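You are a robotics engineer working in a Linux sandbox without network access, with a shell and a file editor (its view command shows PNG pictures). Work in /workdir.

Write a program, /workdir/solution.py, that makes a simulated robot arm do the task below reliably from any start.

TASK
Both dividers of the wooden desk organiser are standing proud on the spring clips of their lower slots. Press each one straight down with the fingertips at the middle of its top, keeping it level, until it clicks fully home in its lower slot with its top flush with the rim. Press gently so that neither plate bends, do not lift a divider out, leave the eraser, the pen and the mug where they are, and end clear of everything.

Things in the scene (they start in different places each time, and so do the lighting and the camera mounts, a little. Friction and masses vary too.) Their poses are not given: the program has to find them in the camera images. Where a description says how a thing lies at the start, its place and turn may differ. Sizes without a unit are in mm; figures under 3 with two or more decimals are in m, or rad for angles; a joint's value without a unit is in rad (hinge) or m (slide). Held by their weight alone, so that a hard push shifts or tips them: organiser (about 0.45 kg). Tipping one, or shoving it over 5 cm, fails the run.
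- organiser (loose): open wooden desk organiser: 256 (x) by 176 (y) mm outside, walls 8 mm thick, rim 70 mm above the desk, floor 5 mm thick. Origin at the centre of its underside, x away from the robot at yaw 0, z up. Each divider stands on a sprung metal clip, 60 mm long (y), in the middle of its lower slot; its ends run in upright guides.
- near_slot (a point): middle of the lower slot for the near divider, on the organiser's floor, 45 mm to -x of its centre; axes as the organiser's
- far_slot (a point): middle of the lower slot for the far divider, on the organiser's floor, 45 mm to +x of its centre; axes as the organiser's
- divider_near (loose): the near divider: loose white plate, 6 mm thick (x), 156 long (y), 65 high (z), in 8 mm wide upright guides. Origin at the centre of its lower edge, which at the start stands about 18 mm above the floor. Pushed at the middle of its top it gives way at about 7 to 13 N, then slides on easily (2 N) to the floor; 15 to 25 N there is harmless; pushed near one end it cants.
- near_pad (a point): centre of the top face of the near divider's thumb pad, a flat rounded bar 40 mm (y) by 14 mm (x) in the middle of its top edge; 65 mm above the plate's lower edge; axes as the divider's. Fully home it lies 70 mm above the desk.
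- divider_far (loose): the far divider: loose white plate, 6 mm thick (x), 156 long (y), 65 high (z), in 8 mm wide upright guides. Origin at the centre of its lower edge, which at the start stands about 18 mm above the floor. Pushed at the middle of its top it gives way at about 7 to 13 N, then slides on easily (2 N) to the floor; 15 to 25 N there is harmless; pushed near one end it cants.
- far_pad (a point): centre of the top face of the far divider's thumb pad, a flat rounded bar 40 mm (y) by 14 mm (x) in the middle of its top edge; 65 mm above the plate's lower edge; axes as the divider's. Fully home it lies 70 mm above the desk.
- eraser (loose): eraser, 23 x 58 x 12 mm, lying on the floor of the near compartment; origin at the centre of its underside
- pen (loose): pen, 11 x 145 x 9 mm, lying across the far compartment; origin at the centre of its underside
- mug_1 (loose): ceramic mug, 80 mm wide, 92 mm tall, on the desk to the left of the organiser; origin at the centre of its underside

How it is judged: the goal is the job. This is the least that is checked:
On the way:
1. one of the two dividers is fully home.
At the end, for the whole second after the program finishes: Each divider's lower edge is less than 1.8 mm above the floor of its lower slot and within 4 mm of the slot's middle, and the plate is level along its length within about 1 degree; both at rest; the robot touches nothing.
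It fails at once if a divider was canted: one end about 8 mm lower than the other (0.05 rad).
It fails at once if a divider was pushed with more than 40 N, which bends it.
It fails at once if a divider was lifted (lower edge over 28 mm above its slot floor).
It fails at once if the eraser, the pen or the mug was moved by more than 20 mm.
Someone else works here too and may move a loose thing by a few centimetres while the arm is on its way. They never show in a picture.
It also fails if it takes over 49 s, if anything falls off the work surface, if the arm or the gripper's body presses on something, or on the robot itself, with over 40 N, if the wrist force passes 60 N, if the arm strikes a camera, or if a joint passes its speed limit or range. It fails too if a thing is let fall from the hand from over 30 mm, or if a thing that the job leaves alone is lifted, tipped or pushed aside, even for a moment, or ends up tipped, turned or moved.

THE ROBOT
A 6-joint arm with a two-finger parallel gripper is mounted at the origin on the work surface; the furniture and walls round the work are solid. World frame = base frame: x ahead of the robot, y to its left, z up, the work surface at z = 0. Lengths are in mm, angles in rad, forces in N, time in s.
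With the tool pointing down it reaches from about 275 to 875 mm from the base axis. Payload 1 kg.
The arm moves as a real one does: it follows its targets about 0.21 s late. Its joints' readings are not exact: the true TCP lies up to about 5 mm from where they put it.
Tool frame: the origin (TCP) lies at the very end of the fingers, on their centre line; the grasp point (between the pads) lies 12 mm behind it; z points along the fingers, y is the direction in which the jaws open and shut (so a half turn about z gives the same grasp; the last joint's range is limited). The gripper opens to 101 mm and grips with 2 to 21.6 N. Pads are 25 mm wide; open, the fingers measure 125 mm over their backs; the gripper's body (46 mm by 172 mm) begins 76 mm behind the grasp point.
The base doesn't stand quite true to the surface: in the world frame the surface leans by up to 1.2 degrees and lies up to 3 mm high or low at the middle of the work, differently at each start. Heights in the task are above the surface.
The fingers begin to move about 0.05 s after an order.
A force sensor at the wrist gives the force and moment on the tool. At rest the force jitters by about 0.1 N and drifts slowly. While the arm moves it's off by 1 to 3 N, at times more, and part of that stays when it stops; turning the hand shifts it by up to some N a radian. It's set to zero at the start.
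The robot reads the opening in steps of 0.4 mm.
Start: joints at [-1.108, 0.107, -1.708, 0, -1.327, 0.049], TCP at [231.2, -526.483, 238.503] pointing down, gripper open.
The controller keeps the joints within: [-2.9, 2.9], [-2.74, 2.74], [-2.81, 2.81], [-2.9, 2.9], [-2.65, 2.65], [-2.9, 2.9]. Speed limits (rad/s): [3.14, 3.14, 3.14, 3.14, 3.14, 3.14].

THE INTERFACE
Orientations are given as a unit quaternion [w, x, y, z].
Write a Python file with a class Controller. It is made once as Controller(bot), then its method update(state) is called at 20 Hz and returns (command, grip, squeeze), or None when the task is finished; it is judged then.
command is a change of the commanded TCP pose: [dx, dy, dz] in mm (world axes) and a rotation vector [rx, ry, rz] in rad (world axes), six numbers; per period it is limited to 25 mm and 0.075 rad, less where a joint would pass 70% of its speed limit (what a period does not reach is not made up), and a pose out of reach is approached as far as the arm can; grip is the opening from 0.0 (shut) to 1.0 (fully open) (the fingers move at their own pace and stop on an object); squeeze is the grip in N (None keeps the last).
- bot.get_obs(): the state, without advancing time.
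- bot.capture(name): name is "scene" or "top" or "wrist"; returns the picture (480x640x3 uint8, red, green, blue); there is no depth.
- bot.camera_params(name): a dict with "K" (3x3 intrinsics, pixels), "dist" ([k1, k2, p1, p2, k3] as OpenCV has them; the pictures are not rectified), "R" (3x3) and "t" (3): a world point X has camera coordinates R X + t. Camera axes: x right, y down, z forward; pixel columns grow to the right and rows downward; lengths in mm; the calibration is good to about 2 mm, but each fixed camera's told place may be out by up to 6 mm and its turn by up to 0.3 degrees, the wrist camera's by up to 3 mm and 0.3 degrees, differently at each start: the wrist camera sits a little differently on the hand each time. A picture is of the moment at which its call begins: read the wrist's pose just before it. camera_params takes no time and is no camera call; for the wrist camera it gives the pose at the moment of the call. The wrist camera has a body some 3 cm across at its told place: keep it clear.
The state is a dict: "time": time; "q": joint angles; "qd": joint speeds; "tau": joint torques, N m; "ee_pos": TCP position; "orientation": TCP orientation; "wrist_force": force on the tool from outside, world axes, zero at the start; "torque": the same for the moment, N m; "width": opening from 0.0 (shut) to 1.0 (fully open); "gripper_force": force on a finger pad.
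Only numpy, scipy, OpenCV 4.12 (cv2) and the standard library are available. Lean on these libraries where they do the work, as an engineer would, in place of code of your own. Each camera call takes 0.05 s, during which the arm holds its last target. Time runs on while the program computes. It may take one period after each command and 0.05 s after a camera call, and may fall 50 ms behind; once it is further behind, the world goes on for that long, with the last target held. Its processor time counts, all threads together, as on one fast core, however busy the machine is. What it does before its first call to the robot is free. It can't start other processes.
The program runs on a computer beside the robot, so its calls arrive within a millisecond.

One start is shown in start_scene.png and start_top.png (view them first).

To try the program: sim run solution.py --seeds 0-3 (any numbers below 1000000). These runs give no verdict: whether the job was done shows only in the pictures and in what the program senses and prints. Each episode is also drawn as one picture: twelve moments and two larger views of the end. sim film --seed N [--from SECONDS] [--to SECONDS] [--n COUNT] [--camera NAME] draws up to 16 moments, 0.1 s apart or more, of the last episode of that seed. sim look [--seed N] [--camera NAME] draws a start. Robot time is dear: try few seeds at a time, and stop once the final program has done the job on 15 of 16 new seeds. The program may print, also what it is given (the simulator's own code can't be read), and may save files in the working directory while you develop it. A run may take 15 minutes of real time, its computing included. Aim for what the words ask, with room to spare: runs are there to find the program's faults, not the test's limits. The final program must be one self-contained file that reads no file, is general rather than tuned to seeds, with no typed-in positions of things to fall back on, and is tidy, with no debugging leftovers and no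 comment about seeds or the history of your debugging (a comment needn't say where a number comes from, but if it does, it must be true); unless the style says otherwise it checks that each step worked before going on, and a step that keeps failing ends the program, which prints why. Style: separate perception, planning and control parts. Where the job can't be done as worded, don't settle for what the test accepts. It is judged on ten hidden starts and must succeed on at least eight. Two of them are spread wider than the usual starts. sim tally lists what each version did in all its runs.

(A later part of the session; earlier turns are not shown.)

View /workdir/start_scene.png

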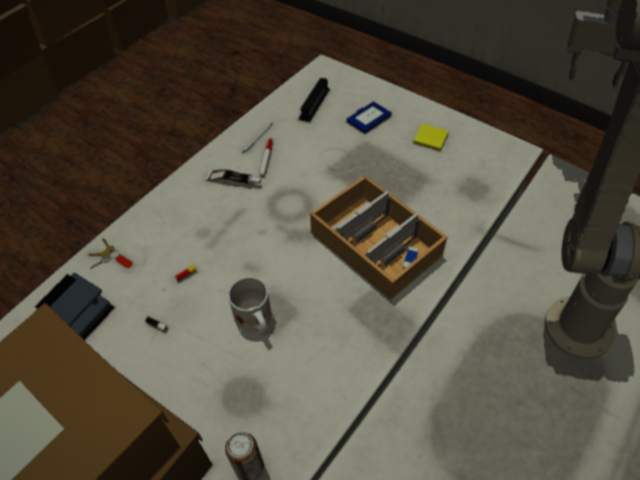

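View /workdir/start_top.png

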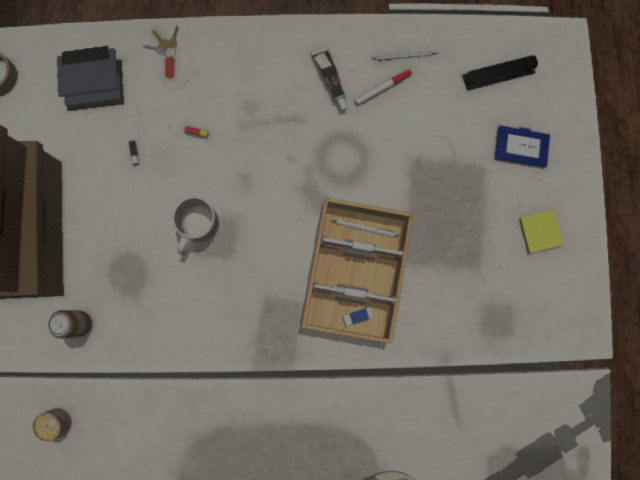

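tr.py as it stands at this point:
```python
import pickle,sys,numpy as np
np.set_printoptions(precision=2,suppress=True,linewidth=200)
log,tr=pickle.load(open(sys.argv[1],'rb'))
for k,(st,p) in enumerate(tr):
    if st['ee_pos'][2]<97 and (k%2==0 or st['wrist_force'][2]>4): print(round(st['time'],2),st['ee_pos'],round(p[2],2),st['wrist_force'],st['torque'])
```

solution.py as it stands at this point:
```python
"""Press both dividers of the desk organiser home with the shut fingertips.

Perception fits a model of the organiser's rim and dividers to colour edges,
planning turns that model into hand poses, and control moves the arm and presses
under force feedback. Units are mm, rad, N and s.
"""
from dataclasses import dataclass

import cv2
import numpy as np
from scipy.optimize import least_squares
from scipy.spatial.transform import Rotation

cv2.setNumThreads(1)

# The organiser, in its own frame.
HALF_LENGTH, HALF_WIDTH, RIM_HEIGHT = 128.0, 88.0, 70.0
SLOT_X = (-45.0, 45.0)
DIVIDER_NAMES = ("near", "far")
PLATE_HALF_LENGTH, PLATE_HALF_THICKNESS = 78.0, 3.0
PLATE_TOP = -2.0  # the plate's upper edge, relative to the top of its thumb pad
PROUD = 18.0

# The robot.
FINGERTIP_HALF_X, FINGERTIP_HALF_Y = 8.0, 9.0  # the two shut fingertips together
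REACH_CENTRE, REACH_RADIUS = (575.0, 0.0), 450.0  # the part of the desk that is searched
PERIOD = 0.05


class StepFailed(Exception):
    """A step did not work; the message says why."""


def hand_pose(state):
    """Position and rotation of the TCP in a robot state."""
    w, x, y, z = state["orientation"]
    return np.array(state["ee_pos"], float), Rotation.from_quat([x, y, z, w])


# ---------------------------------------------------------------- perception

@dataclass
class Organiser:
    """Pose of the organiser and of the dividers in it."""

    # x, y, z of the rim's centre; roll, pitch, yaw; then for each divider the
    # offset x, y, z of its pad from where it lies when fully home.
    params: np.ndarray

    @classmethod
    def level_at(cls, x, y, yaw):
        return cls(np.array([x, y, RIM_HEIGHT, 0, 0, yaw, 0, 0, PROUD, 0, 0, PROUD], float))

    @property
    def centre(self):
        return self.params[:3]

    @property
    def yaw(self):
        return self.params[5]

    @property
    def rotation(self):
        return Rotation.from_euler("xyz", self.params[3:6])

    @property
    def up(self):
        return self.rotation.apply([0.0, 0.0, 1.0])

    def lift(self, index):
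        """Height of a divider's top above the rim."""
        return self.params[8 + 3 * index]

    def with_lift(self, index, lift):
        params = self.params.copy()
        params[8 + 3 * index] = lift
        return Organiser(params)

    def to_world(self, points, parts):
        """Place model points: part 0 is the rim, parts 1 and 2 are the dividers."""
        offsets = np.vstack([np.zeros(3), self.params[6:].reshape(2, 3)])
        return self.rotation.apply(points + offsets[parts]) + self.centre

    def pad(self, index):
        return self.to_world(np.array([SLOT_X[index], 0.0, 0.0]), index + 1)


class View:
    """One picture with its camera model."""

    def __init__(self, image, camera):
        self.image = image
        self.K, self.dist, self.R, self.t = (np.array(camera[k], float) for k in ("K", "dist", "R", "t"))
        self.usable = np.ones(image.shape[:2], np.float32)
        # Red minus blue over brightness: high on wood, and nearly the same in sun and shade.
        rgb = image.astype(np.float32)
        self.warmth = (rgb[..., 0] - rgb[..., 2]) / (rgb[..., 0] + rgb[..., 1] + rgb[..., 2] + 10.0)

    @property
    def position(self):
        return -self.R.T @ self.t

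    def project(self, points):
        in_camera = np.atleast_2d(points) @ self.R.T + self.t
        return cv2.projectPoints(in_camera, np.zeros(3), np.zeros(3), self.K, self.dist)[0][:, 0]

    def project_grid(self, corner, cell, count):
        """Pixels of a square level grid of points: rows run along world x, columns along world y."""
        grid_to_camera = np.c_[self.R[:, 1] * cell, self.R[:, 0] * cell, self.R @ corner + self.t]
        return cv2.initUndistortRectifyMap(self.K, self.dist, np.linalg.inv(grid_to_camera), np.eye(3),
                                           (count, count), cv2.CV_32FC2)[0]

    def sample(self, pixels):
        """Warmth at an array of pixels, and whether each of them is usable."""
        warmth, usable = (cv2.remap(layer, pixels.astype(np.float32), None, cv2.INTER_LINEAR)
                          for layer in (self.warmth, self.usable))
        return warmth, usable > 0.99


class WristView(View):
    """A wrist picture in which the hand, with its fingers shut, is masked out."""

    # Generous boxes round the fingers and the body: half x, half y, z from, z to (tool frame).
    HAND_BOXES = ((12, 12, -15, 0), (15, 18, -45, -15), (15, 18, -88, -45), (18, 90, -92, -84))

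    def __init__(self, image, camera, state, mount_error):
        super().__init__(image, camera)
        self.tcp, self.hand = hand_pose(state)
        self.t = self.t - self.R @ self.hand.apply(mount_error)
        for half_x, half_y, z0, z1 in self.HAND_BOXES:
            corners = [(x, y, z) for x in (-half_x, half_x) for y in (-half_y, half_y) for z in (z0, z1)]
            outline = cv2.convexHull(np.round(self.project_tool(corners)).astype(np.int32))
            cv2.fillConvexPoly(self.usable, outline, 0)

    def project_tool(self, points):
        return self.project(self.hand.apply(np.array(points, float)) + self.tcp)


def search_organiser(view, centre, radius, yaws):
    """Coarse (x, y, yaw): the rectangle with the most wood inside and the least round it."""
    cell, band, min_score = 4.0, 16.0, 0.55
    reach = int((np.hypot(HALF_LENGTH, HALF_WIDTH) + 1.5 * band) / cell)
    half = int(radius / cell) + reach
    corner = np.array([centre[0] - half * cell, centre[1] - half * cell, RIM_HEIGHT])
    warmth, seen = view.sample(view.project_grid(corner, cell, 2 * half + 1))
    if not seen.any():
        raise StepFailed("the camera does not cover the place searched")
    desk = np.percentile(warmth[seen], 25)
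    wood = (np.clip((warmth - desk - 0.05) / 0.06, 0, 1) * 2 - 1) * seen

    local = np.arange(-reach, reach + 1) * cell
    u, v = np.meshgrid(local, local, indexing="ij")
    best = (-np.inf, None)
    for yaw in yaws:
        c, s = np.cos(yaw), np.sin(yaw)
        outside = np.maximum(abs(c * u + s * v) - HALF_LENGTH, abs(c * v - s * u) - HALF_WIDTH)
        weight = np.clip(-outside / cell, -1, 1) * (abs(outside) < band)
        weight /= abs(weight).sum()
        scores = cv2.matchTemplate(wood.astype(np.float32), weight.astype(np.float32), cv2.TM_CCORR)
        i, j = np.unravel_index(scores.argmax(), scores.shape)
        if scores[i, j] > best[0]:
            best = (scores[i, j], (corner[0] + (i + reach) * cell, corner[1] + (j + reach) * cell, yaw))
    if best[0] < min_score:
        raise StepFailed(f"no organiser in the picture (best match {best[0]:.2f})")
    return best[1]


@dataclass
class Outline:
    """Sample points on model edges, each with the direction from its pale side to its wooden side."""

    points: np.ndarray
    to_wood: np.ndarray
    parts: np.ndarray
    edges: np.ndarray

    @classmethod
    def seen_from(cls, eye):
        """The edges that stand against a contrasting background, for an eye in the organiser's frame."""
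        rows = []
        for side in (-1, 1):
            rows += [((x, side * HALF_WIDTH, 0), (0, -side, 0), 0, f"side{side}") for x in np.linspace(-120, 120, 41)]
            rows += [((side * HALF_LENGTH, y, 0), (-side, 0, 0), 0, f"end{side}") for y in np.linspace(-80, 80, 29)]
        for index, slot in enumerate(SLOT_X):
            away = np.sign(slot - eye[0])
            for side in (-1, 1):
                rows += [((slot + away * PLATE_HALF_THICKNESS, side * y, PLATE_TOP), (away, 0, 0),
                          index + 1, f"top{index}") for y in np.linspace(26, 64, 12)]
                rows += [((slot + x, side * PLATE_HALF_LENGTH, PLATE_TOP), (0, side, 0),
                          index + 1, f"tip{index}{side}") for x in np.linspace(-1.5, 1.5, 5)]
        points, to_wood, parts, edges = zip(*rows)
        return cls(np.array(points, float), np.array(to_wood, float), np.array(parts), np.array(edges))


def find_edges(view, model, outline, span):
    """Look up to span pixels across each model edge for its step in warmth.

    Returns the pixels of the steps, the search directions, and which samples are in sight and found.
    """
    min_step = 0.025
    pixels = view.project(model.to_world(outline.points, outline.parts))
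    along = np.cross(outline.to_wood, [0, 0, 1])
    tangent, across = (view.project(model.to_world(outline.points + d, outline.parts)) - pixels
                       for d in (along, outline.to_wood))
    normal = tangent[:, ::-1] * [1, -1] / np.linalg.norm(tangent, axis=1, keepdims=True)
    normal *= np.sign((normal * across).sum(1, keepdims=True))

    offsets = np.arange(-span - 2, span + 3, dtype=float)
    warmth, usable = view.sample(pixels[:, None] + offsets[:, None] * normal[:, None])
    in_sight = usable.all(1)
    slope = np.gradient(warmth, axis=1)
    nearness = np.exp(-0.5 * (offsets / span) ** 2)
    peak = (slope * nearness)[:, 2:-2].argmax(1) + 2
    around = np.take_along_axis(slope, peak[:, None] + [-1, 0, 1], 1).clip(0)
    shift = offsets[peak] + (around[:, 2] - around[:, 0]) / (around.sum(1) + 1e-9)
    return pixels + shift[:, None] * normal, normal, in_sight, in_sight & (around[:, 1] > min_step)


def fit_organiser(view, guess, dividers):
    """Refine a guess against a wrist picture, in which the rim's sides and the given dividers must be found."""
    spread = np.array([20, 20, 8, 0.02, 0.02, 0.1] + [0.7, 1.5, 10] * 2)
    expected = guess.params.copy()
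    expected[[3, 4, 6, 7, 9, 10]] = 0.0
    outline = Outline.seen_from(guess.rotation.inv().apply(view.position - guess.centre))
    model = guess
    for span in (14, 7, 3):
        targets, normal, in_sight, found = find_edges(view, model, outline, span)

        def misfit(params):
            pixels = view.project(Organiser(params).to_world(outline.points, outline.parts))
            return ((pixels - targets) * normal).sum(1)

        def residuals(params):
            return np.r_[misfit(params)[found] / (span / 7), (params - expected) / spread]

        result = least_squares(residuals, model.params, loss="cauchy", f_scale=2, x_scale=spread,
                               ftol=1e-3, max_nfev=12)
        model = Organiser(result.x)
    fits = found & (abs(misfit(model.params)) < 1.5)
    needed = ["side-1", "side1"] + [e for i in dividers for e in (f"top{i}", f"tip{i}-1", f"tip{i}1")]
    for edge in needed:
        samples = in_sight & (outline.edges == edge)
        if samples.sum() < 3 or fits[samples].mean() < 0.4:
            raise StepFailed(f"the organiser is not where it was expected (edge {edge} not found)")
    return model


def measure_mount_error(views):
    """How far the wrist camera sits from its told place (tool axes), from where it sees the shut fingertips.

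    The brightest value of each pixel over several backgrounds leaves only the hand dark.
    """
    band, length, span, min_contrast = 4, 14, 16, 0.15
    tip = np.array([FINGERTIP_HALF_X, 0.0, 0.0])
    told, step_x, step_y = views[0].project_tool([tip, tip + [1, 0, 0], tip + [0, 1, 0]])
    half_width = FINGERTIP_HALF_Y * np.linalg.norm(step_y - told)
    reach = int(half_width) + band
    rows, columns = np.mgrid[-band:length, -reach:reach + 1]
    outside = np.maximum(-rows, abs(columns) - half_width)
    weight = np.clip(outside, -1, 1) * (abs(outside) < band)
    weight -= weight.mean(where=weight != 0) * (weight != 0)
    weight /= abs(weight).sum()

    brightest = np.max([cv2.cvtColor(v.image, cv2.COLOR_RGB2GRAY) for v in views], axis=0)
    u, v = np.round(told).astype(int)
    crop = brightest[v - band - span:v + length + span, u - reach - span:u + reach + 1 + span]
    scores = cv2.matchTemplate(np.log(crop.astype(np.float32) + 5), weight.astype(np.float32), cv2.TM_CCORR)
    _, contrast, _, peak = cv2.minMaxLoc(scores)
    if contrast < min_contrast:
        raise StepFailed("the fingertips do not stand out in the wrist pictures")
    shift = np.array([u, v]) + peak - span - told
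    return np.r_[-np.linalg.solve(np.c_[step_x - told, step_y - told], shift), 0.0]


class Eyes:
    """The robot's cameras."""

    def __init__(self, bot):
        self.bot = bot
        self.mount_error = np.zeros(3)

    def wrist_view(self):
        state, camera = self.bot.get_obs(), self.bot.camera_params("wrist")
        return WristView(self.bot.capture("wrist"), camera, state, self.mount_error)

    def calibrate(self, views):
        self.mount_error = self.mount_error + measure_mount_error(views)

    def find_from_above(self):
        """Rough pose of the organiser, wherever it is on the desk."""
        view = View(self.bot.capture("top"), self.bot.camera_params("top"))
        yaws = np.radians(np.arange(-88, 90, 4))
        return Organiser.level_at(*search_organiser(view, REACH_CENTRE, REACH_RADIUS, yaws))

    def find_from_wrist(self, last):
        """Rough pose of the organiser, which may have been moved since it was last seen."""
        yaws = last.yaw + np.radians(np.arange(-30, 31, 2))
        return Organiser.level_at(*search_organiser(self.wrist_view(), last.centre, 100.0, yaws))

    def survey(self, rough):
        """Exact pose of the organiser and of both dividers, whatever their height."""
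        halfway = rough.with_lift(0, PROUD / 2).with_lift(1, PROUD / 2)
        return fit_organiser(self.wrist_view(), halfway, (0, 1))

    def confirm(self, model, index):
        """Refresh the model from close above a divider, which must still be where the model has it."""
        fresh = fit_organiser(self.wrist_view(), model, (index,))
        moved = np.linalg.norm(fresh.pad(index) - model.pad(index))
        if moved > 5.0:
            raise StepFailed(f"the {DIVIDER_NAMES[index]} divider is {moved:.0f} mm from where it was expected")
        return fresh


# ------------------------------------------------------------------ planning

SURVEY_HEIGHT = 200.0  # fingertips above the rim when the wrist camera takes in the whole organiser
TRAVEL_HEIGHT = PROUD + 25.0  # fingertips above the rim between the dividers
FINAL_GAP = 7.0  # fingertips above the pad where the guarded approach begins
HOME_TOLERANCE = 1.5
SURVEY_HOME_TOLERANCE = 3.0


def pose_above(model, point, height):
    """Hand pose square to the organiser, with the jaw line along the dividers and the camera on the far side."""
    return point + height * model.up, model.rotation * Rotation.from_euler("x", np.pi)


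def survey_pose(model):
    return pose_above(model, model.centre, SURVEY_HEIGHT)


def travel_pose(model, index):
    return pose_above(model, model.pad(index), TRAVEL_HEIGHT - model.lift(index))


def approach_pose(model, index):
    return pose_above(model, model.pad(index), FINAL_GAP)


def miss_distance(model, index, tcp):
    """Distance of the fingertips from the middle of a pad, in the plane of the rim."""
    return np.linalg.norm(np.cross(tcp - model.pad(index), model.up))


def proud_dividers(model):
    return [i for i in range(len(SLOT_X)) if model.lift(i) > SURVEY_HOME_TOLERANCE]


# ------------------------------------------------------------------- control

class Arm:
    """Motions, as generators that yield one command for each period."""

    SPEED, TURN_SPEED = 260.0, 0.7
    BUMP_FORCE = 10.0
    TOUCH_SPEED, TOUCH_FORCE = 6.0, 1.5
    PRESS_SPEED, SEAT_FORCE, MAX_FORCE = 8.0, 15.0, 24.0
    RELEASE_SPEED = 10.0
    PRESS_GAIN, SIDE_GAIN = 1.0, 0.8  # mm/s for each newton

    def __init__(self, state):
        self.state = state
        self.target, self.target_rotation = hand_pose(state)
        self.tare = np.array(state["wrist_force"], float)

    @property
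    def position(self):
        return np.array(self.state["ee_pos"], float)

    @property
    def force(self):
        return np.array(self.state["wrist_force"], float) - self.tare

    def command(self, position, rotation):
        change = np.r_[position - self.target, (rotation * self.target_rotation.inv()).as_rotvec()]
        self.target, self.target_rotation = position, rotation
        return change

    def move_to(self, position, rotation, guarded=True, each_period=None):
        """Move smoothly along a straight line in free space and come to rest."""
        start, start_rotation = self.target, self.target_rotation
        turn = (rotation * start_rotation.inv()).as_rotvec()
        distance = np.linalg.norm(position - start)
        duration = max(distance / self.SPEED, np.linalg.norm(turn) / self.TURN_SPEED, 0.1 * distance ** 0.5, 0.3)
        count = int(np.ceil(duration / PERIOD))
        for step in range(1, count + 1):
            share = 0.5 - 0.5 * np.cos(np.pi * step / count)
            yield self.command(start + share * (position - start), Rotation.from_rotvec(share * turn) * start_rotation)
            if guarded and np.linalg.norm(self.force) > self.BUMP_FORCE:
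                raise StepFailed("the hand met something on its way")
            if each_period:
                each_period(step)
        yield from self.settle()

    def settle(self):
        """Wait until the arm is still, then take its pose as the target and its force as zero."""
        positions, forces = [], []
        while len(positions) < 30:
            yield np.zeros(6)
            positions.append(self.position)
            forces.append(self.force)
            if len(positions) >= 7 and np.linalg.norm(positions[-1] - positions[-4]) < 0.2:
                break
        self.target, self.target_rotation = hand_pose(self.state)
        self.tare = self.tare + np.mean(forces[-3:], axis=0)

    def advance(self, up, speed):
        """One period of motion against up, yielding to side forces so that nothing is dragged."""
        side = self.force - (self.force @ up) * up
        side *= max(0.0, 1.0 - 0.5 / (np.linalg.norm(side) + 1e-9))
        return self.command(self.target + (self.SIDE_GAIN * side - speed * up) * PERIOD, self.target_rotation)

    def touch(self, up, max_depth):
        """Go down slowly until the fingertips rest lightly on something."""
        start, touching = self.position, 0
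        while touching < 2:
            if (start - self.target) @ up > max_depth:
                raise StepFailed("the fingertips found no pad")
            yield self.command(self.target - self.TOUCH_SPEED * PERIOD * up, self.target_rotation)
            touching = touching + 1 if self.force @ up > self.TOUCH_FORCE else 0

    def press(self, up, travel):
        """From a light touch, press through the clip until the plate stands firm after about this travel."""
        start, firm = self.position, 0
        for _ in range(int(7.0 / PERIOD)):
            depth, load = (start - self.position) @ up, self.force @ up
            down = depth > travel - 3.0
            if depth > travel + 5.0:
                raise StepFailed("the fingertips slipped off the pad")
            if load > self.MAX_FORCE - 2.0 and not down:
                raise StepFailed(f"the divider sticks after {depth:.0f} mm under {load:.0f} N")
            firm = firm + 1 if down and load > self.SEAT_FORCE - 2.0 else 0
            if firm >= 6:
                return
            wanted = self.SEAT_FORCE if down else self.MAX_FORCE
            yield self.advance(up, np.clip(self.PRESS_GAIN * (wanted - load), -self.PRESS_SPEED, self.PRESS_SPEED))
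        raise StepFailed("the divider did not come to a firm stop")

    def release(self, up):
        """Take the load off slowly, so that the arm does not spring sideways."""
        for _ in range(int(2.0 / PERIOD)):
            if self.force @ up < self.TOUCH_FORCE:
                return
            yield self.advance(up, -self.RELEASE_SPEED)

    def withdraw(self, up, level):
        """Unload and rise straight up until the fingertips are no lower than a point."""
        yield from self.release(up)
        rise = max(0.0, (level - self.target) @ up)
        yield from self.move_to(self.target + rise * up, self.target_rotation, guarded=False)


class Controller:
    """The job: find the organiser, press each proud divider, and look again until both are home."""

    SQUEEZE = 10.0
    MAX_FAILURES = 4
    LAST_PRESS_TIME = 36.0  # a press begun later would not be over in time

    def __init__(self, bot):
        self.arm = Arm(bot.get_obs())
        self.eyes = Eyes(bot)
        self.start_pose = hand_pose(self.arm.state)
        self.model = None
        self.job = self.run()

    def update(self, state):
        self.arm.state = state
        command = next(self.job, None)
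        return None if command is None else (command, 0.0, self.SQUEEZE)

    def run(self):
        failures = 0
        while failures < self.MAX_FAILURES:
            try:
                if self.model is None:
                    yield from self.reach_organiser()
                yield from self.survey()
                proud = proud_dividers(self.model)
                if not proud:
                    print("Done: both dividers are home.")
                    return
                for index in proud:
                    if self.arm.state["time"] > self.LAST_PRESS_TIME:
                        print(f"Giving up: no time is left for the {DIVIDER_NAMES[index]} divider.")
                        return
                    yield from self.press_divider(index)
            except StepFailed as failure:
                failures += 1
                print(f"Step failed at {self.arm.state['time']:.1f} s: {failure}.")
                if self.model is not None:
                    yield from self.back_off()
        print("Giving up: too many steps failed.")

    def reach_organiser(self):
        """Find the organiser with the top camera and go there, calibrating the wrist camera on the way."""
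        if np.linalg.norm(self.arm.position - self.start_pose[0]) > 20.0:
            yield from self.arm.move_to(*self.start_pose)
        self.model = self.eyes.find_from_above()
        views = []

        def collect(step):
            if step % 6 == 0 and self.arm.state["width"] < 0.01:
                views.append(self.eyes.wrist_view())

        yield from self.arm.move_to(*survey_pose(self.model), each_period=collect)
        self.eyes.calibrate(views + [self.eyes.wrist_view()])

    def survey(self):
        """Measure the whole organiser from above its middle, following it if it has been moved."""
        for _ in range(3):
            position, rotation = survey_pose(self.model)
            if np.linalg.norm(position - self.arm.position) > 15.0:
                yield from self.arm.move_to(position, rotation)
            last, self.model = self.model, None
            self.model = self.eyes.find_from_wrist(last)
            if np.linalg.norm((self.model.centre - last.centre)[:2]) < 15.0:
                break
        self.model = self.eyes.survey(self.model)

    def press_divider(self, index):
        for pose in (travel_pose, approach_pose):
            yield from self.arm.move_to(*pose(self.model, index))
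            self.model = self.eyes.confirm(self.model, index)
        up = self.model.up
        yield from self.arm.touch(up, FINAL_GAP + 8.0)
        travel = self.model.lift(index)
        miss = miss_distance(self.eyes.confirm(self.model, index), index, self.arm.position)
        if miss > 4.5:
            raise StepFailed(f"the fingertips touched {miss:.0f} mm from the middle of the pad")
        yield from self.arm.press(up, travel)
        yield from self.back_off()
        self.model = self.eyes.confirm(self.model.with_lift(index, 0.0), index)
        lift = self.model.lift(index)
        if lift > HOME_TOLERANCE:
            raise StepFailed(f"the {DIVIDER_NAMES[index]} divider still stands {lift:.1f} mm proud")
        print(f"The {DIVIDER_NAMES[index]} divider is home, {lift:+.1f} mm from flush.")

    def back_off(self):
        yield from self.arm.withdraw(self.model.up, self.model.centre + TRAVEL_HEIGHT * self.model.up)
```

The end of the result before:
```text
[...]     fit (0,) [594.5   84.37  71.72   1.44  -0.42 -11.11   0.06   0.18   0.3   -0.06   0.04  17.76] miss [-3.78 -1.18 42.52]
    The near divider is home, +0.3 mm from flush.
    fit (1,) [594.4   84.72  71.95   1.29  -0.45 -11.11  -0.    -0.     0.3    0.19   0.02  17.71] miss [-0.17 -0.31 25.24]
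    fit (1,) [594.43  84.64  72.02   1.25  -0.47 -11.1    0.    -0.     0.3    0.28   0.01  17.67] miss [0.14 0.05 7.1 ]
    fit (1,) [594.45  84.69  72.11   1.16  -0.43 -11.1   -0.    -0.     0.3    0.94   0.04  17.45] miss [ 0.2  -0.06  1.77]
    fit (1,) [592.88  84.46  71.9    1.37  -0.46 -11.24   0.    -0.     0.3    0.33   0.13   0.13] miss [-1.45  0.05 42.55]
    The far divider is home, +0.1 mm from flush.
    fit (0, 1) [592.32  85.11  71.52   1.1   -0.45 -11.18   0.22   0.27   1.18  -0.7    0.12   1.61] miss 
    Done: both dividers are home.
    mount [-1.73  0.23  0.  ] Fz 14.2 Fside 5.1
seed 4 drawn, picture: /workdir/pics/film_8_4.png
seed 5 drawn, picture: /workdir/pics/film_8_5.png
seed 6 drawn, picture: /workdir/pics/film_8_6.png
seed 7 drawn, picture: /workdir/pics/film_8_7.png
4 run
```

```bash
cd /workdir; cat > tr.py <<'E'
import pickle,sys,numpy as np
np.set_printoptions(precision=2,suppress=True,linewidth=200)
log,tr,_,_=pickle.load(open(sys.argv[1],'rb'))
for k,(st,p,t) in enumerate(tr):
    if float(sys.argv[2])<st['time']<float(sys.argv[3]) and st['ee_pos'][2]<100: print(round(st['time'],2),st['ee_pos'],p,st['wrist_force']-t)
E
python3 tr.py data/r_599_84.pkl 18 27
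python3 -c "
import pickle,cv2,numpy as np
log,tr=pickle.load(open('data/e_471_210.pkl','rb'))
im=(255*(log[2]['im'][...,::-1]/255.)**.6).astype('u1')
cv2.imwrite('m.png',np.hstack([cv2.resize(im[280:420,a:a+120],None,fx=7,fy=7,interpolation=cv2.INTER_CUBIC) for a in (80,430)]))"
```

View /workdir/m.png

```text
18.02 [638.64  75.48  93.  ] [638.77  75.56  92.06] [0.02 0.23 0.53]
18.07 [638.65  75.48  92.71] [638.77  75.57  91.76] [0.01 0.28 0.35]
18.12 [638.65  75.5   92.41] [638.77  75.58  91.46] [-0.17  0.27  0.2 ]
18.17 [638.66  75.51  92.12] [638.78  75.58  91.16] [-0.12  0.41  0.2 ]
18.22 [638.67  75.51  91.82] [638.78  75.59  90.86] [-0.06 -0.01  0.36]
18.27 [638.77  75.51  91.71] [638.79  75.59  90.56] [-0.11 -0.06  0.67]
18.32 [638.97  75.47  91.7 ] [638.79  75.6   90.26] [-0.26  0.07  1.09]
18.37 [639.11  75.46  91.7 ] [638.79  75.61  89.96] [-0.47  0.16  1.36]
18.42 [639.3   75.46  91.66] [638.8   75.61  89.66] [-0.41 -0.02  1.88]
18.47 [639.5   75.43  91.67] [638.8   75.62  89.36] [-0.51  0.01  2.29]
18.57 [639.89  75.39  91.65] [638.81  75.63  88.96] [-0.64 -0.08  3.2 ]
18.62 [640.05  75.38  91.62] [638.81  75.63  88.56] [-0.38 -0.29  3.52]
18.67 [640.12  75.4   91.51] [638.81  75.64  88.16] [-0.54 -0.16  4.02]
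18.72 [640.11  75.45  91.3 ] [638.82  75.65  87.76] [-0.84 -0.18  4.66]
18.77 [640.12  75.53  90.98] [638.81  75.66  87.36] [-0.67 -0.3   5.19]
18.82 [640.14  75.57  90.73] [638.81  75.66  86.96] [-0.66 -0.16  6.15]
18.87 [640.15  75.6   90.49] [638.81  75.67  86.56] [-0.69 -0.11  6.63]
18.92 [640.18  75.64  90.33] [638.81  75.68  86.16] [-1.2  -0.05  6.99]
18.97 [640.23  75.66  90.21] [638.79  75.69  85.76] [-1.26 -0.42  7.11]
19.02 [640.24  75.68  90.06] [638.77  75.69  85.36] [-1.32 -0.15  7.17]
19.07 [640.28  75.7   89.92] [638.74  75.7   84.96] [-1.43 -0.29  7.65]
19.12 [640.35  75.76  89.72] [638.72  75.7   84.56] [-1.08 -0.48  5.29]
19.17 [640.47  76.2   86.9 ] [638.7   75.7   84.16] [ 2.15 -0.24  0.59]
19.22 [637.22  76.    82.54] [638.77  75.7   83.76] [ 1.45 -0.41 -0.71]
19.27 [634.91  75.51  80.09] [638.81  75.7   83.36] [-0.89 -0.01 -0.12]
19.32 [635.62  75.53  80.13] [638.8   75.71  82.96] [-0.06 -0.15 -0.46]
19.37 [636.89  75.79  81.23] [638.81  75.71  82.56] [0.25 0.46 0.13]
19.42 [637.24  75.94  81.68] [638.81  75.72  82.16] [-0.25  0.26  0.51]
19.47 [637.25  75.78  81.1 ] [638.82  75.73  81.76] [-0.1   0.17  0.1 ]
19.52 [636.72  75.6   80.49] [638.82  75.74  81.36] [-0.6   0.39 -0.54]
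19.57 [637.1   75.78  80.52] [638.82  75.75  80.96] [-0.24  0.54 -0.17]
19.62 [637.86  75.89  80.92] [638.82  75.76  80.56] [-0.1   0.48  0.03]
19.67 [638.25  75.79  81.14] [638.83  75.77  80.16] [-0.32  0.37 -0.06]
19.72 [638.46  75.79  80.93] [638.83  75.78  79.76] [-0.11  0.23  0.09]
19.77 [638.37  75.89  80.47] [638.84  75.79  79.36] [-0.31  0.27 -0.11]
19.82 [638.37  75.89  80.05] [638.84  75.8   78.96] [-0.34  0.45 -0.06]
19.87 [638.62  75.83  79.8 ] [638.85  75.81  78.56] [0.02 0.56 0.02]
19.92 [638.93  75.81  79.75] [638.85  75.82  78.16] [-0.2   0.44  0.17]
19.97 [639.08  75.84  79.59] [638.86  75.82  77.76] [-0.32  0.25  0.41]
20.02 [639.17  75.9   79.22] [638.86  75.83  77.36] [-0.21  0.22  0.4 ]
20.07 [639.21  75.94  78.83] [638.87  75.84  76.96] [-0.02  0.44  0.32]
20.12 [639.3   75.94  78.46] [638.87  75.85  76.56] [-0.2   0.67  0.65]
20.17 [639.47  75.93  78.18] [638.87  75.86  76.16] [0.18 0.49 0.73]
20.22 [639.55  75.93  77.86] [638.88  75.87  75.76] [0.18 0.75 0.38]
20.27 [639.45  75.93  77.29] [638.89  75.89  75.36] [0.16 0.65 0.28]
20.32 [639.19  75.92  76.64] [638.89  75.91  74.96] [-0.29  0.6   0.07]
20.37 [638.98  75.86  76.02] [638.9   75.92  74.56] [-0.07  0.53 -0.07]
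20.42 [638.94  75.85  75.55] [638.9   75.93  74.16] [-0.18  0.52  0.06]
20.47 [638.93  75.87  75.18] [638.9   75.94  73.77] [-0.14  0.32  0.19]
20.52 [638.93  75.87  74.79] [638.91  75.95  73.37] [-0.13  0.15  0.29]
20.57 [638.93  75.84  74.4 ] [638.91  75.96  72.97] [-0.22  0.02  0.27]
20.62 [638.9   75.84  73.98] [638.92  75.96  72.57] [-0.04 -0.13  0.21]
20.67 [639.08  75.87  73.92] [638.92  75.97  72.17] [-0.04  0.28  0.57]
20.72 [639.37  75.91  73.83] [638.93  75.98  71.77] [-0.43  0.23  1.57]
20.77 [639.61  75.91  73.83] [638.93  75.99  71.37] [-0.18  0.11  1.34]
20.82 [639.73  75.88  73.82] [638.94  76.    70.97] [-0.34  0.17  2.72]
20.87 [639.92  75.85  73.83] [638.94  76.    70.57] [-0.59  0.13  3.44]
20.92 [640.17  75.8   73.84] [638.95  76.01  70.17] [-0.75  0.13  4.26]
20.97 [640.41  75.76  73.84] [638.94  76.02  69.77] [-0.88  0.03  5.1 ]
21.02 [640.55  75.73  73.84] [638.93  76.03  69.37] [-1.2   0.07  6.19]
21.07 [640.56  75.73  73.81] [638.91  76.05  68.97] [-1.48 -0.27  6.93]
21.12 [640.57  75.74  73.81] [638.88  76.05  68.57] [-1.89 -0.15  7.69]
21.17 [640.58  75.74  73.8 ] [638.83  76.06  68.2 ] [-2.16 -0.19  8.31]
21.22 [640.59  75.74  73.8 ] [638.78  76.06  67.87] [-2.42 -0.24  8.89]
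21.27 [640.6   75.73  73.79] [638.71  76.07  67.56] [-2.66 -0.29  9.39]
21.32 [640.61  75.75  73.8 ] [638.63  76.07  67.28] [-2.88 -0.3   9.91]
21.37 [640.61  75.73  73.78] [638.54  76.07  67.03] [-3.   -0.26 10.37]
21.42 [640.61  75.73  73.79] [638.45  76.07  66.8 ] [-3.22 -0.29 10.8 ]
21.47 [640.63  75.73  73.79] [638.35  76.08  66.59] [-3.46 -0.21 11.14]
21.52 [640.61  75.74  73.76] [638.24  76.08  66.4 ] [-3.56 -0.23 11.43]
21.57 [640.62  75.73  73.77] [638.12  76.08  66.22] [-3.6 -0.3 11.7]
21.62 [640.62  75.73  73.76] [638.01  76.08  66.06] [-3.75 -0.34 11.92]
21.67 [640.62  75.73  73.75] [637.88  76.08  65.9 ] [-3.69 -0.26 12.41]
21.72 [640.63  75.72  73.76] [637.77  76.09  65.77] [-3.85 -0.28 12.61]
21.77 [640.62  75.73  73.75] [637.64  76.09  65.66] [-3.8  -0.31 12.93]
21.82 [640.62  75.73  73.75] [637.51  76.09  65.55] [-3.91 -0.37 13.15]
21.87 [640.62  75.73  73.75] [637.39  76.09  65.46] [-3.96 -0.31 13.53]
21.92 [640.63  75.73  73.75] [637.25  76.09  65.39] [-4.01 -0.29 13.74]
21.97 [640.62  75.73  73.73] [637.12  76.09  65.33] [-4.1  -0.38 14.02]
22.02 [640.63  75.73  73.75] [636.98  76.08  65.28] [-4.07 -0.29 14.19]
22.07 [640.62  75.73  73.74] [636.85  76.08  65.24] [-3.96 -0.47 14.15]
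22.12 [640.62  75.73  73.74] [636.71  76.07  65.74] [-3.8  -0.46 14.17]
22.17 [640.62  75.72  73.73] [636.58  76.05  66.23] [-3.81 -0.4  14.03]
22.22 [640.61  75.73  73.74] [636.45  76.04  66.73] [-3.62 -0.22 13.77]
22.27 [640.6   75.73  73.75] [636.33  76.03  67.23] [-3.32 -0.39 13.04]
22.32 [640.6   75.73  73.76] [636.21  76.02  67.73] [-2.93 -0.31 12.59]
22.37 [640.6   75.73  73.76] [636.12  76.    68.23] [-2.64 -0.44 11.96]
22.42 [640.6   75.75  73.78] [636.03  75.99  68.73] [-2.05 -0.28 11.21]
22.47 [640.56  75.74  73.77] [635.97  75.98  69.23] [-1.78 -0.25 10.3 ]
22.52 [640.54  75.74  73.78] [635.91  75.96  69.73] [-1.31 -0.18  9.7 ]
22.57 [640.43  75.76  73.79] [635.88  75.96  70.23] [-0.93 -0.07  8.99]
22.62 [640.06  75.84  73.78] [635.86  75.95  70.73] [-0.88 -0.15  8.53]
22.67 [639.77  75.88  73.76] [635.84  75.94  71.22] [-0.58  0.14  7.7 ]
22.72 [639.59  75.9   73.76] [635.84  75.93  71.72] [-0.32  0.28  7.02]
22.77 [639.45  75.93  73.79] [635.83  75.92  72.22] [0.03 0.4  6.37]
22.82 [639.3   75.95  73.77] [635.82  75.91  72.72] [0.15 0.49 5.89]
22.87 [639.11  76.    73.79] [635.82  75.91  73.22] [0.3  0.71 5.28]
22.92 [638.89  76.03  73.79] [635.82  75.91  73.72] [0.6  0.58 4.79]
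22.97 [638.53  76.1   73.8 ] [635.83  75.91  74.22] [0.48 0.32 4.51]
23.02 [638.37  76.12  73.84] [635.83  75.91  74.72] [1.15 0.47 3.87]
23.07 [638.34  76.13  73.85] [635.85  75.91  75.23] [1.82 0.68 3.21]
23.12 [638.21  76.09  73.86] [635.9   75.92  75.73] [2.54 0.76 2.18]
23.17 [637.25  75.94  73.86] [635.98  75.94  76.23] [2.25 0.68 2.1 ]
23.22 [636.22  75.76  73.85] [636.04  75.95  76.73] [2.05 0.8  1.79]
23.27 [635.62  75.71  73.9 ] [636.1   75.97  77.23] [2.18 0.36 1.24]
23.32 [634.83  75.65  73.92] [636.09  75.96  77.78] [1.82 0.24 0.04]
23.37 [633.78  75.56  73.89] [636.07  75.92  79.41] [1.11 0.21 0.82]
23.42 [632.61  75.54  73.83] [636.04  75.87  82.02] [-0.23  0.34  0.05]
23.47 [632.11  75.56  74.11] [636.    75.8   85.46] [-0.54  0.38 -0.47]
23.52 [631.9   75.49  74.99] [635.95  75.72  89.53] [ 0.13  0.21 -0.67]
23.57 [631.5   75.37  76.89] [635.9   75.63  93.99] [-0.52  0.34 -0.  ]
23.62 [632.03  75.57  80.04] [635.84  75.54  98.59] [0.28 0.05 0.1 ]
23.67 [633.01  75.72  84.36] [635.78  75.45 103.05] [ 0.26 -0.8   0.66]
23.72 [633.98  75.72  89.28] [635.74  75.37 107.12] [-0.4   0.12  0.19]
23.77 [634.81  75.77  94.22] [635.69  75.3  110.56] [0.23 0.69 0.13]
23.82 [635.26  75.91  98.85] [635.66  75.25 113.17] [ 0.07  1.05 -0.25]
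```

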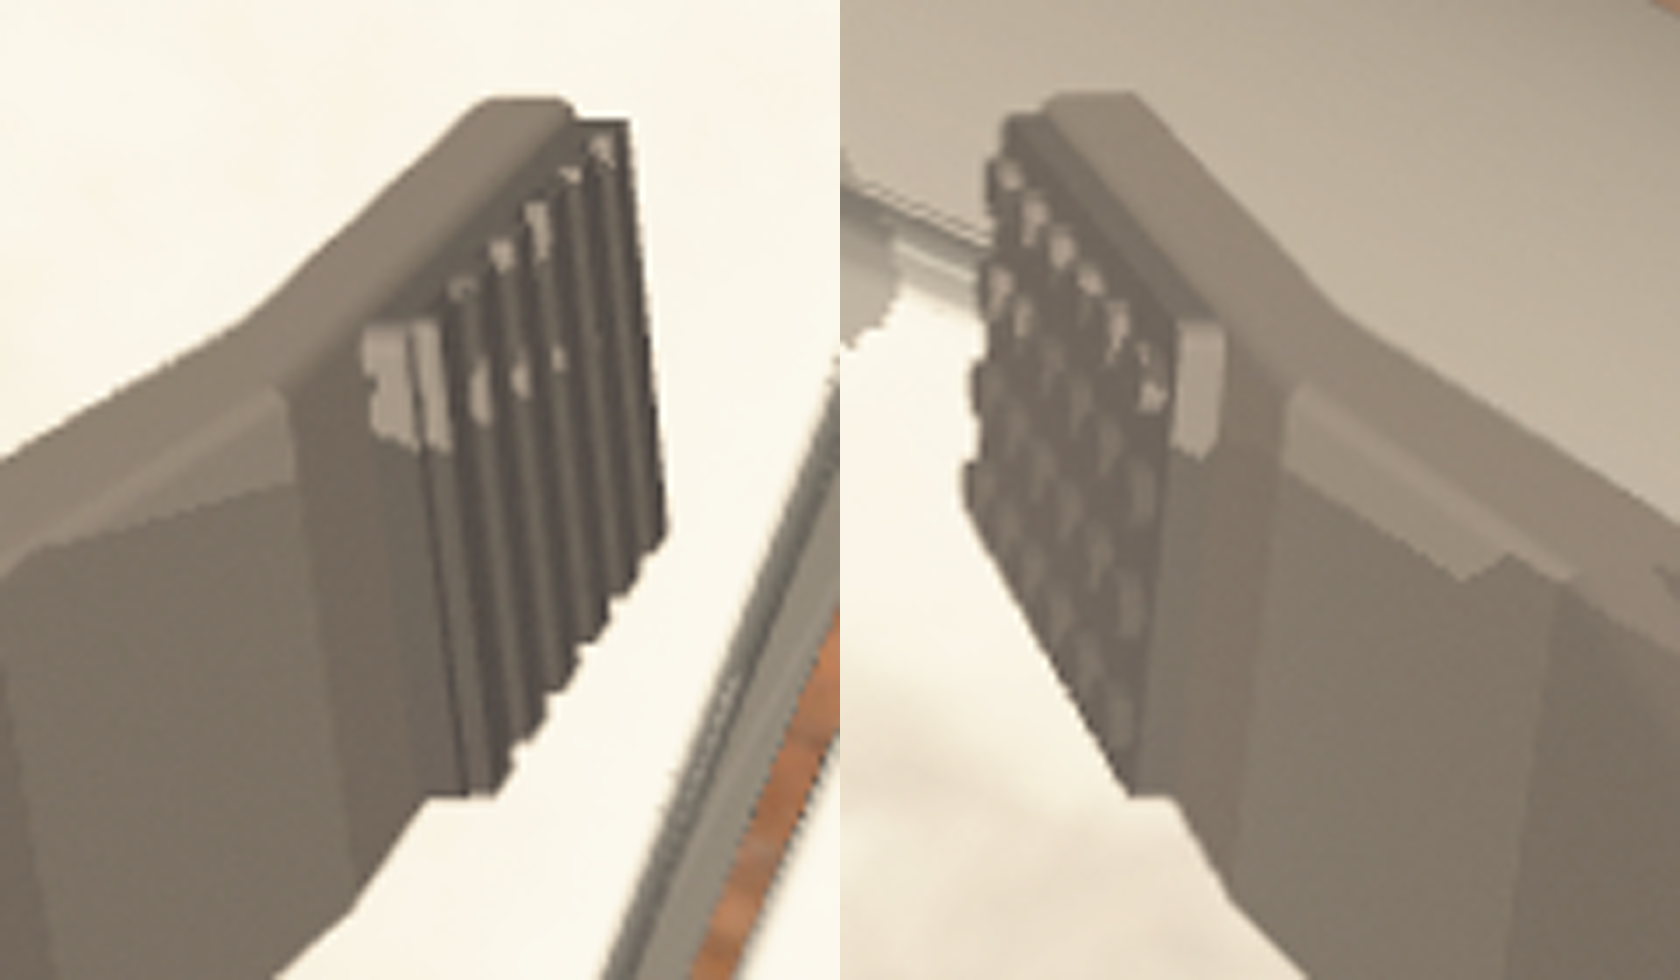

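```bash
cd /workdir; python3 - <<'E'
s=open('solution.py').read()
def rep(a,b):
    global s
    assert s.count(a)==1,a
    s=s.replace(a,b)
rep("FINGERTIP_HALF_Y = 8.0, 9.0","FINGERTIP_HALF_Y = 12.0, 9.0")
rep("4, 14, 16, 0.15","4, 14, 20, 0.15")
rep("FINAL_GAP = 7.0","FINAL_GAP = 10.0")
rep("HOME_TOLERANCE = 1.5\nSURVEY_HOME_TOLERANCE = 3.0","HOME_TOLERANCE = 1.2  # height above the rim that counts as flush, measured from close by\nSURVEY_TOLERANCE = 5.0  # the same from the survey height, where it is measured less exactly")
rep('''def proud_dividers(model):
    return [i for i in range(len(SLOT_X)) if model.lift(i) > SURVEY_HOME_TOLERANCE]''','''def dividers_to_press(model, seated):
    return [i for i in range(len(SLOT_X)) if i not in seated or model.lift(i) > SURVEY_TOLERANCE]''')
rep("8.0, 15.0, 24.0","8.0, 13.0, 24.0")
rep("    RELEASE_SPEED = 10.0\n","    RELEASE_TIME = 0.9\n")
rep("1.0, 0.8  #","1.2, 1.5  #")
a=s.index("    def release(self"); b=s.index("class Controller")
s=s[:a]+'''    def release(self, up):
        """Take the target back to where the hand stands, so that load and side force fade together."""
        start, unloaded = self.target, self.position + 2.0 * up
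        for share in np.linspace(0, 1, int(self.RELEASE_TIME / PERIOD) + 1)[1:]:
            yield self.command(start + share * (unloaded - start), self.target_rotation)

    def withdraw(self, up, level):
        """Unload and rise straight up until the fingertips are no lower than a point."""
        if self.force @ up > self.TOUCH_FORCE:
            yield from self.release(up)
        rise = max(0.0, (level - self.target) @ up)
        yield from self.move_to(self.target + rise * up, self.target_rotation, guarded=False)


'''+s[b:]
rep("        self.model = None\n        self.job","        self.model = None\n        self.seated = set()\n        self.job")
rep("proud = proud_dividers(self.model)","proud = dividers_to_press(self.model, self.seated)")
rep("        print(f\"The {DIVIDER","        self.seated.add(index)\n        print(f\"The {DIVIDER")
open('solution.py','w').write(s)
E
cat > t3.py <<'E'
import pickle,glob,time,sys
exec(open('solution.py').read())
rng=np.random.default_rng(0); n=acc=bad=0; sm=smok=0
class B(Eyes):
    def wrist_view(s): return s.v
e=B(None); ns=oks=0
for f in sorted(glob.glob('data/r_*.pkl'))[:4]:
    log,tr,fits,me=pickle.load(open(f,'rb'))
    for k,p,d in fits:
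        l=log[k]; e.v=WristView(l['im'],l['c'],l['o'],me); m=Organiser(p)
        for t in range(25):
            q=p.copy(); r=rng.uniform(7,60) if t>3 else rng.uniform(0,3); a=rng.uniform(0,6.28) if t%2 else rng.choice([0,np.pi])+p[5]
            q[:2]+=r*np.array([np.cos(a),np.sin(a)]); q[5]+=rng.normal()*(.1 if t>3 else .01)*(t%2)
            if len(d)==2:
                ns+=1
                try:
                    g=e.survey(e.find_from_wrist(Organiser(q))); err=max(np.linalg.norm(g.pad(i)-m.pad(i)) for i in (0,1)); oks+=err<2
                    if err>=2: print('survey err',err,f,k)
                except StepFailed as x: print(f,k,x)
                continue
            try: g=e.confirm(Organiser(q),d[0]); err=np.linalg.norm(g.pad(d[0])-m.pad(d[0]))
            except StepFailed: err=None
            if t<=3: sm+=1; smok+=err is not None and err<1
            else:
                n+=1
                if err is not None:
                    acc+=1
                    if err>1.5: bad+=1; print('false accept',f,k,r,err,np.round(g.params-p,2))
print('large',n,'accepted',acc,'wrong',bad,'small',sm,smok,'survey',ns,oks)
E
OPENBLAS_NUM_THREADS=1 python3 t3.py
```

```text
large 672 accepted 2 wrong 0 small 128 128 survey 200 200
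```

```bash
cd /workdir; cat solution.py dev_tail.py > dev.py; sim run dev.py --seeds 7-10 | cut -c1-170
cat dev.py - > inject.py <<'E'
_D=Controller
class Controller(_D):
    n=0
    def press_divider(s,i):
        s.n+=1
        if s.n in (1,3):
            p=s.model.params.copy(); p[:2]+=(25,-30) if s.n==1 else (-35,10); s.model=Organiser(p); print('INJECT')
        yield from super().press_divider(i)
E
sim run inject.py --seeds 11 | cut -c1-170
```

```text
seed 7: ran (28.1 s, 0.05 s of it while the program computed)
  peaks (forces smoothed over 0.04 s; joint_speed as a share of its limit): {'wrist_N': 13.03, 'joint_speed': 0.26}
  printed:
    top [599.  84.] -12.00088393671301
    fit (0, 1) [598.09  84.48  71.6    1.21  -0.41 -11.05  -0.05   0.05  18.07  -0.16  -0.05  18.3 ] miss 
    fit (0,) [598.77  83.65  71.78   1.27  -0.41 -11.1    0.04   0.    17.76  -0.03   0.03  17.73] miss [-0.82  0.94 25.08]
    fit (0,) [598.8   83.56  71.87   1.29  -0.43 -11.1    0.02   0.01  17.71  -0.02   0.02  17.65] miss [ 0.03  0.14 10.13]
    fit (0,) [599.2   83.54  71.96   1.19  -0.43 -11.12   0.45   0.03  17.44  -0.45  -0.    17.53] miss [ 0.04 -0.06  1.77]
    fit (0,) [598.91  83.57  71.79   1.36  -0.41 -11.11   0.09   0.26   0.21  -0.09   0.06  17.7 ] miss [-0.17 -0.36 42.46]
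    The near divider is home, +0.2 mm from flush.
    fit (1,) [598.72  83.94  72.02   1.21  -0.42 -11.11  -0.     0.     0.21   0.16  -0.01  17.72] miss [-0.05 -0.27 25.31]
    fit (1,) [598.71  83.77  72.06   1.3   -0.45 -11.09   0.    -0.     0.21   0.18   0.01  17.64] miss [ 0.24  0.15 10.14]
    fit (1,) [598.74  83.86  72.17   1.19  -0.44 -11.12   0.    -0.     0.21   0.67   0.02  17.42] miss [0.26 0.04 1.77]
    fit (1,) [598.68  83.95  72.02   1.2   -0.43 -11.1    0.     0.     0.21   0.3    0.11   0.1 ] miss [ 1.32 -0.09 42.47]
    The far divider is home, +0.1 mm from flush.
    fit (0, 1) [598.18  84.46  71.58   1.06  -0.42 -11.04   0.37   0.3    1.58  -0.33   0.21   1.82] miss 
    Done: both dividers are home.
    mount [2.63 0.23 0.  ] Fz 12.4 Fside 3.9
seed 8: ran (28.06 s, 0.16 s of it while the program computed)
  peaks (forces smoothed over 0.04 s; joint_speed as a share of its limit): {'wrist_N': 13.12, 'joint_speed': 0.27}
  printed:
    top [567.  84.] 12.00088393671301
    fit (0, 1) [570.08  88.48  70.64  -0.11   0.18  11.24  -0.26   0.06  17.4   -0.3    0.    17.92] miss 
    fit (0,) [570.18  87.79  70.87   0.1    0.17  11.16   0.01  -0.03  17.66  -0.01   0.04  17.55] miss [ 0.    1.08 25.19]
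    fit (0,) [570.2   87.85  70.96  -0.02   0.16  11.17  -0.    -0.07  17.54   0.    -0.05  17.5 ] miss [-0.01 -0.04 10.12]
    fit (0,) [570.55  87.81  71.01   0.08   0.17  11.15   0.39  -0.01  17.36  -0.39   0.04  17.42] miss [ 0.03 -0.01  1.88]
    fit (0,) [570.22  87.82  70.87   0.08   0.19  11.15   0.08  -0.09  -0.09  -0.08   0.02  17.58] miss [ 0.76  0.06 42.8 ]
    The near divider is home, -0.1 mm from flush.
    fit (1,) [569.91  88.55  70.79   0.13   0.17  11.17   0.     0.    -0.09   0.21  -0.02  17.6 ] miss [-0.16 -0.71 25.71]
    fit (1,) [569.89  88.53  70.88   0.08   0.17  11.17   0.     0.    -0.09   0.22  -0.03  17.53] miss [ 0.27 -0.06 10.13]
    fit (1,) [569.88  88.47  70.95   0.16   0.18  11.16   0.     0.    -0.09   1.08   0.01  17.32] miss [0.3  0.03 1.94]
    fit (1,) [569.92  88.72  70.83  -0.08   0.17  11.16  -0.     0.    -0.09   0.2   -0.04  -0.12] miss [ 1.17 -0.04 42.77]
    The far divider is home, -0.1 mm from flush.
    fit (0, 1) [569.96  88.56  70.56  -0.3    0.2   11.21   0.04   0.03   0.75  -0.46  -0.01   1.13] miss 
    Done: both dividers are home.
    mount [3.   0.59 0.  ] Fz 12.9 Fside 3.5
seed 9: ran (28.37 s, 0.23 s of it while the program computed)
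  peaks (forces smoothed over 0.04 s; joint_speed as a share of its limit): {'wrist_N': 12.61, 'joint_speed': 0.22}
  printed:
    top [619. -44.] 12.00088393671301
    fit (0, 1) [618.1  -44.76  70.73  -0.18   0.38  10.95  -0.02   0.18  18.09  -0.19   0.01  18.61] miss 
    fit (0,) [617.49 -45.68  71.42  -0.16   0.31  10.88   0.01   0.05  17.73  -0.01   0.05  17.72] miss [ 0.96  1.02 24.68]
    fit (0,) [617.42 -45.64  71.56  -0.3    0.29  10.91  -0.03  -0.03  17.54   0.03  -0.03  17.5 ] miss [ 0.15 -0.02 10.18]
    fit (0,) [617.74 -45.73  71.6   -0.15   0.3   10.89   0.33   0.04  17.39  -0.33  -0.01  17.48] miss [0.19 0.   1.7 ]
    fit (0,) [617.51 -45.61  71.43  -0.25   0.32  10.89   0.02  -0.14  -0.22  -0.02   0.    17.66] miss [ 0.81  0.16 43.  ]
    The near divider is home, -0.2 mm from flush.
    fit (1,) [617.22 -45.04  70.82  -0.21   0.28  10.9    0.    -0.    -0.22   0.17   0.    17.79] miss [-0.03 -0.57 26.02]
    fit (1,) [617.16 -45.1   70.94  -0.23   0.25  10.89   0.     0.    -0.22   0.12  -0.01  17.59] miss [ 0.36  0.05 10.17]
    fit (1,) [617.11 -45.14  71.03  -0.21   0.29  10.89  -0.     0.    -0.22   0.79   0.01  17.42] miss [0.38 0.05 1.74]
    fit (1,) [617.24 -45.04  70.85  -0.25   0.3   10.91  -0.    -0.    -0.22   0.09   0.06  -0.23] miss [ 1.29  0.22 43.02]
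    The far divider is home, -0.2 mm from flush.
    fit (0, 1) [618.07 -44.83  70.68  -0.18   0.39  10.95   0.04   0.04   0.61  -0.42   0.12   1.43] miss 
    Done: both dividers are home.
    mount [ 2.26 -1.92  0.  ] Fz 12.6 Fside 3.3
seed 10: ran (27.18 s, 0.18 s of it while the program computed)
  peaks (forces smoothed over 0.04 s; joint_speed as a share of its limit): {'wrist_N': 13.15, 'joint_speed': 0.24}
  printed:
    top [555. -12.] -16.001178582284012
    fit (0, 1) [559.08 -12.94  68.87   0.59   0.58 -14.2   -0.02   0.1   17.78  -0.42   0.02  18.32] miss 
    fit (0,) [558.94 -14.29  69.05   0.7    0.62 -14.27   0.04   0.03  17.6   -0.04   0.05  17.52] miss [-0.18  1.67 25.21]
    fit (0,) [558.91 -14.32  69.16   0.61   0.6  -14.27   0.05  -0.01  17.55  -0.05  -0.03  17.51] miss [ 0.06  0.08 10.1 ]
    fit (0,) [559.27 -14.44  69.19   0.59   0.61 -14.28   0.36   0.01  17.38  -0.36  -0.01  17.39] miss [ 0.11 -0.    3.91]
    fit (0,) [558.99 -14.22  69.07   0.61   0.62 -14.27   0.14   0.17  -0.08  -0.14  -0.01  17.55] miss [ 1.   -0.27 42.82]
    The near divider is home, -0.1 mm from flush.
    fit (1,) [558.9  -13.85  69.01   0.66   0.61 -14.23  -0.    -0.    -0.08   0.15   0.02  17.59] miss [-0.19 -0.28 25.67]
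    fit (1,) [558.91 -13.87  69.09   0.56   0.6  -14.25  -0.    -0.    -0.08   0.23  -0.02  17.53] miss [ 0.22 -0.2  10.11]
    fit (1,) [558.88 -13.95  69.14   0.61   0.63 -14.25   0.    -0.    -0.08   1.03   0.03  17.35] miss [0.21 0.07 3.96]
    fit (1,) [558.92 -13.76  69.02   0.56   0.61 -14.26   0.    -0.    -0.08   0.35   0.12  -0.13] miss [ 0.99 -0.18 42.75]
    The far divider is home, -0.1 mm from flush.
    fit (0, 1) [559.01 -12.94  68.8    0.55   0.62 -14.2    0.21   0.24   0.51  -0.21   0.16   1.14] miss 
    Done: both dividers are home.
    mount [3.39 1.29 0.  ] Fz 13.0 Fside 3.3
seed 7 drawn, picture: /workdir/pics/film_12_7.png
seed 8 drawn, picture: /workdir/pics/film_12_8.png
seed 9 drawn, picture: /workdir/pics/film_12_9.png
seed 10 drawn, picture: /workdir/pics/film_12_10.png
4 run
seed 11: ran (38.87 s, 0.22 s of it while the program computed)
  peaks (forces smoothed over 0.04 s; joint_speed as a share of its limit): {'wrist_N': 13.86, 'joint_speed': 0.21}
  printed:
    top [459. -96.] -20.001473227855016
    fit (0, 1) [469.66 -98.48  67.61  -0.12  -0.65 -19.14  -0.17  -0.05  17.86  -0.32  -0.01  18.23] miss 
    INJECT
    Step failed at 5.5 s: the organiser is not where it was expected (edge side-1 not found).
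    fit (0, 1) [469.68 -98.39  67.71  -0.23  -0.58 -19.15  -0.13  -0.09  17.78  -0.16   0.03  17.87] miss 
    fit (0,) [469.69 -98.71  67.71  -0.25  -0.7  -19.21  -0.02   0.    17.58   0.02   0.09  17.5 ] miss [-0.16  0.26 25.7 ]
    fit (0,) [469.66 -98.77  67.8   -0.16  -0.72 -19.22  -0.02  -0.01  17.42   0.02   0.1   17.41] miss [ 0.02  0.29 10.18]
    fit (0,) [470.13 -98.89  67.83  -0.21  -0.73 -19.23   0.41   0.04  17.25  -0.41   0.07  17.35] miss [0.05 0.07 3.52]
    fit (0,) [469.65 -98.78  67.7   -0.11  -0.71 -19.22   0.01  -0.12  -0.3   -0.01   0.13  17.49] miss [ 1.18  0.32 43.05]
    The near divider is home, -0.3 mm from flush.
    INJECT
    Step failed at 20.9 s: the organiser is not where it was expected (edge top1 not found).
    fit (0, 1) [469.67 -98.4   67.69  -0.23  -0.57 -19.15   0.12  -0.14   1.06  -0.2    0.03  18.14] miss 
    fit (1,) [469.86 -98.18  67.72  -0.21  -0.66 -19.22   0.     0.     1.06   0.01  -0.    17.62] miss [-0.08 -0.19 25.27]
    fit (1,) [469.87 -98.17  67.84  -0.24  -0.66 -19.22   0.    -0.     1.06  -0.01  -0.05  17.46] miss [ 0.09 -0.05 10.17]
    fit (1,) [469.91 -98.19  67.86  -0.24  -0.67 -19.22  -0.    -0.     1.06   0.84   0.05  17.27] miss [ 0.05 -0.03  3.53]
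    fit (1,) [469.86 -98.15  67.71  -0.26  -0.67 -19.21   0.     0.     1.06   0.04  -0.02  -0.26] miss [ 1.22  0.16 43.  ]
    The far divider is home, -0.3 mm from flush.
    fit (0, 1) [469.58 -98.35  67.61  -0.24  -0.6  -19.14   0.14  -0.09   0.36  -0.17  -0.02   1.53] miss 
    Done: both dividers are home.
    mount [ 4.15 -1.56  0.  ] Fz 13.4 Fside 3.8
seed 11 drawn, picture: /workdir/pics/film_13_11.png
1 run
```

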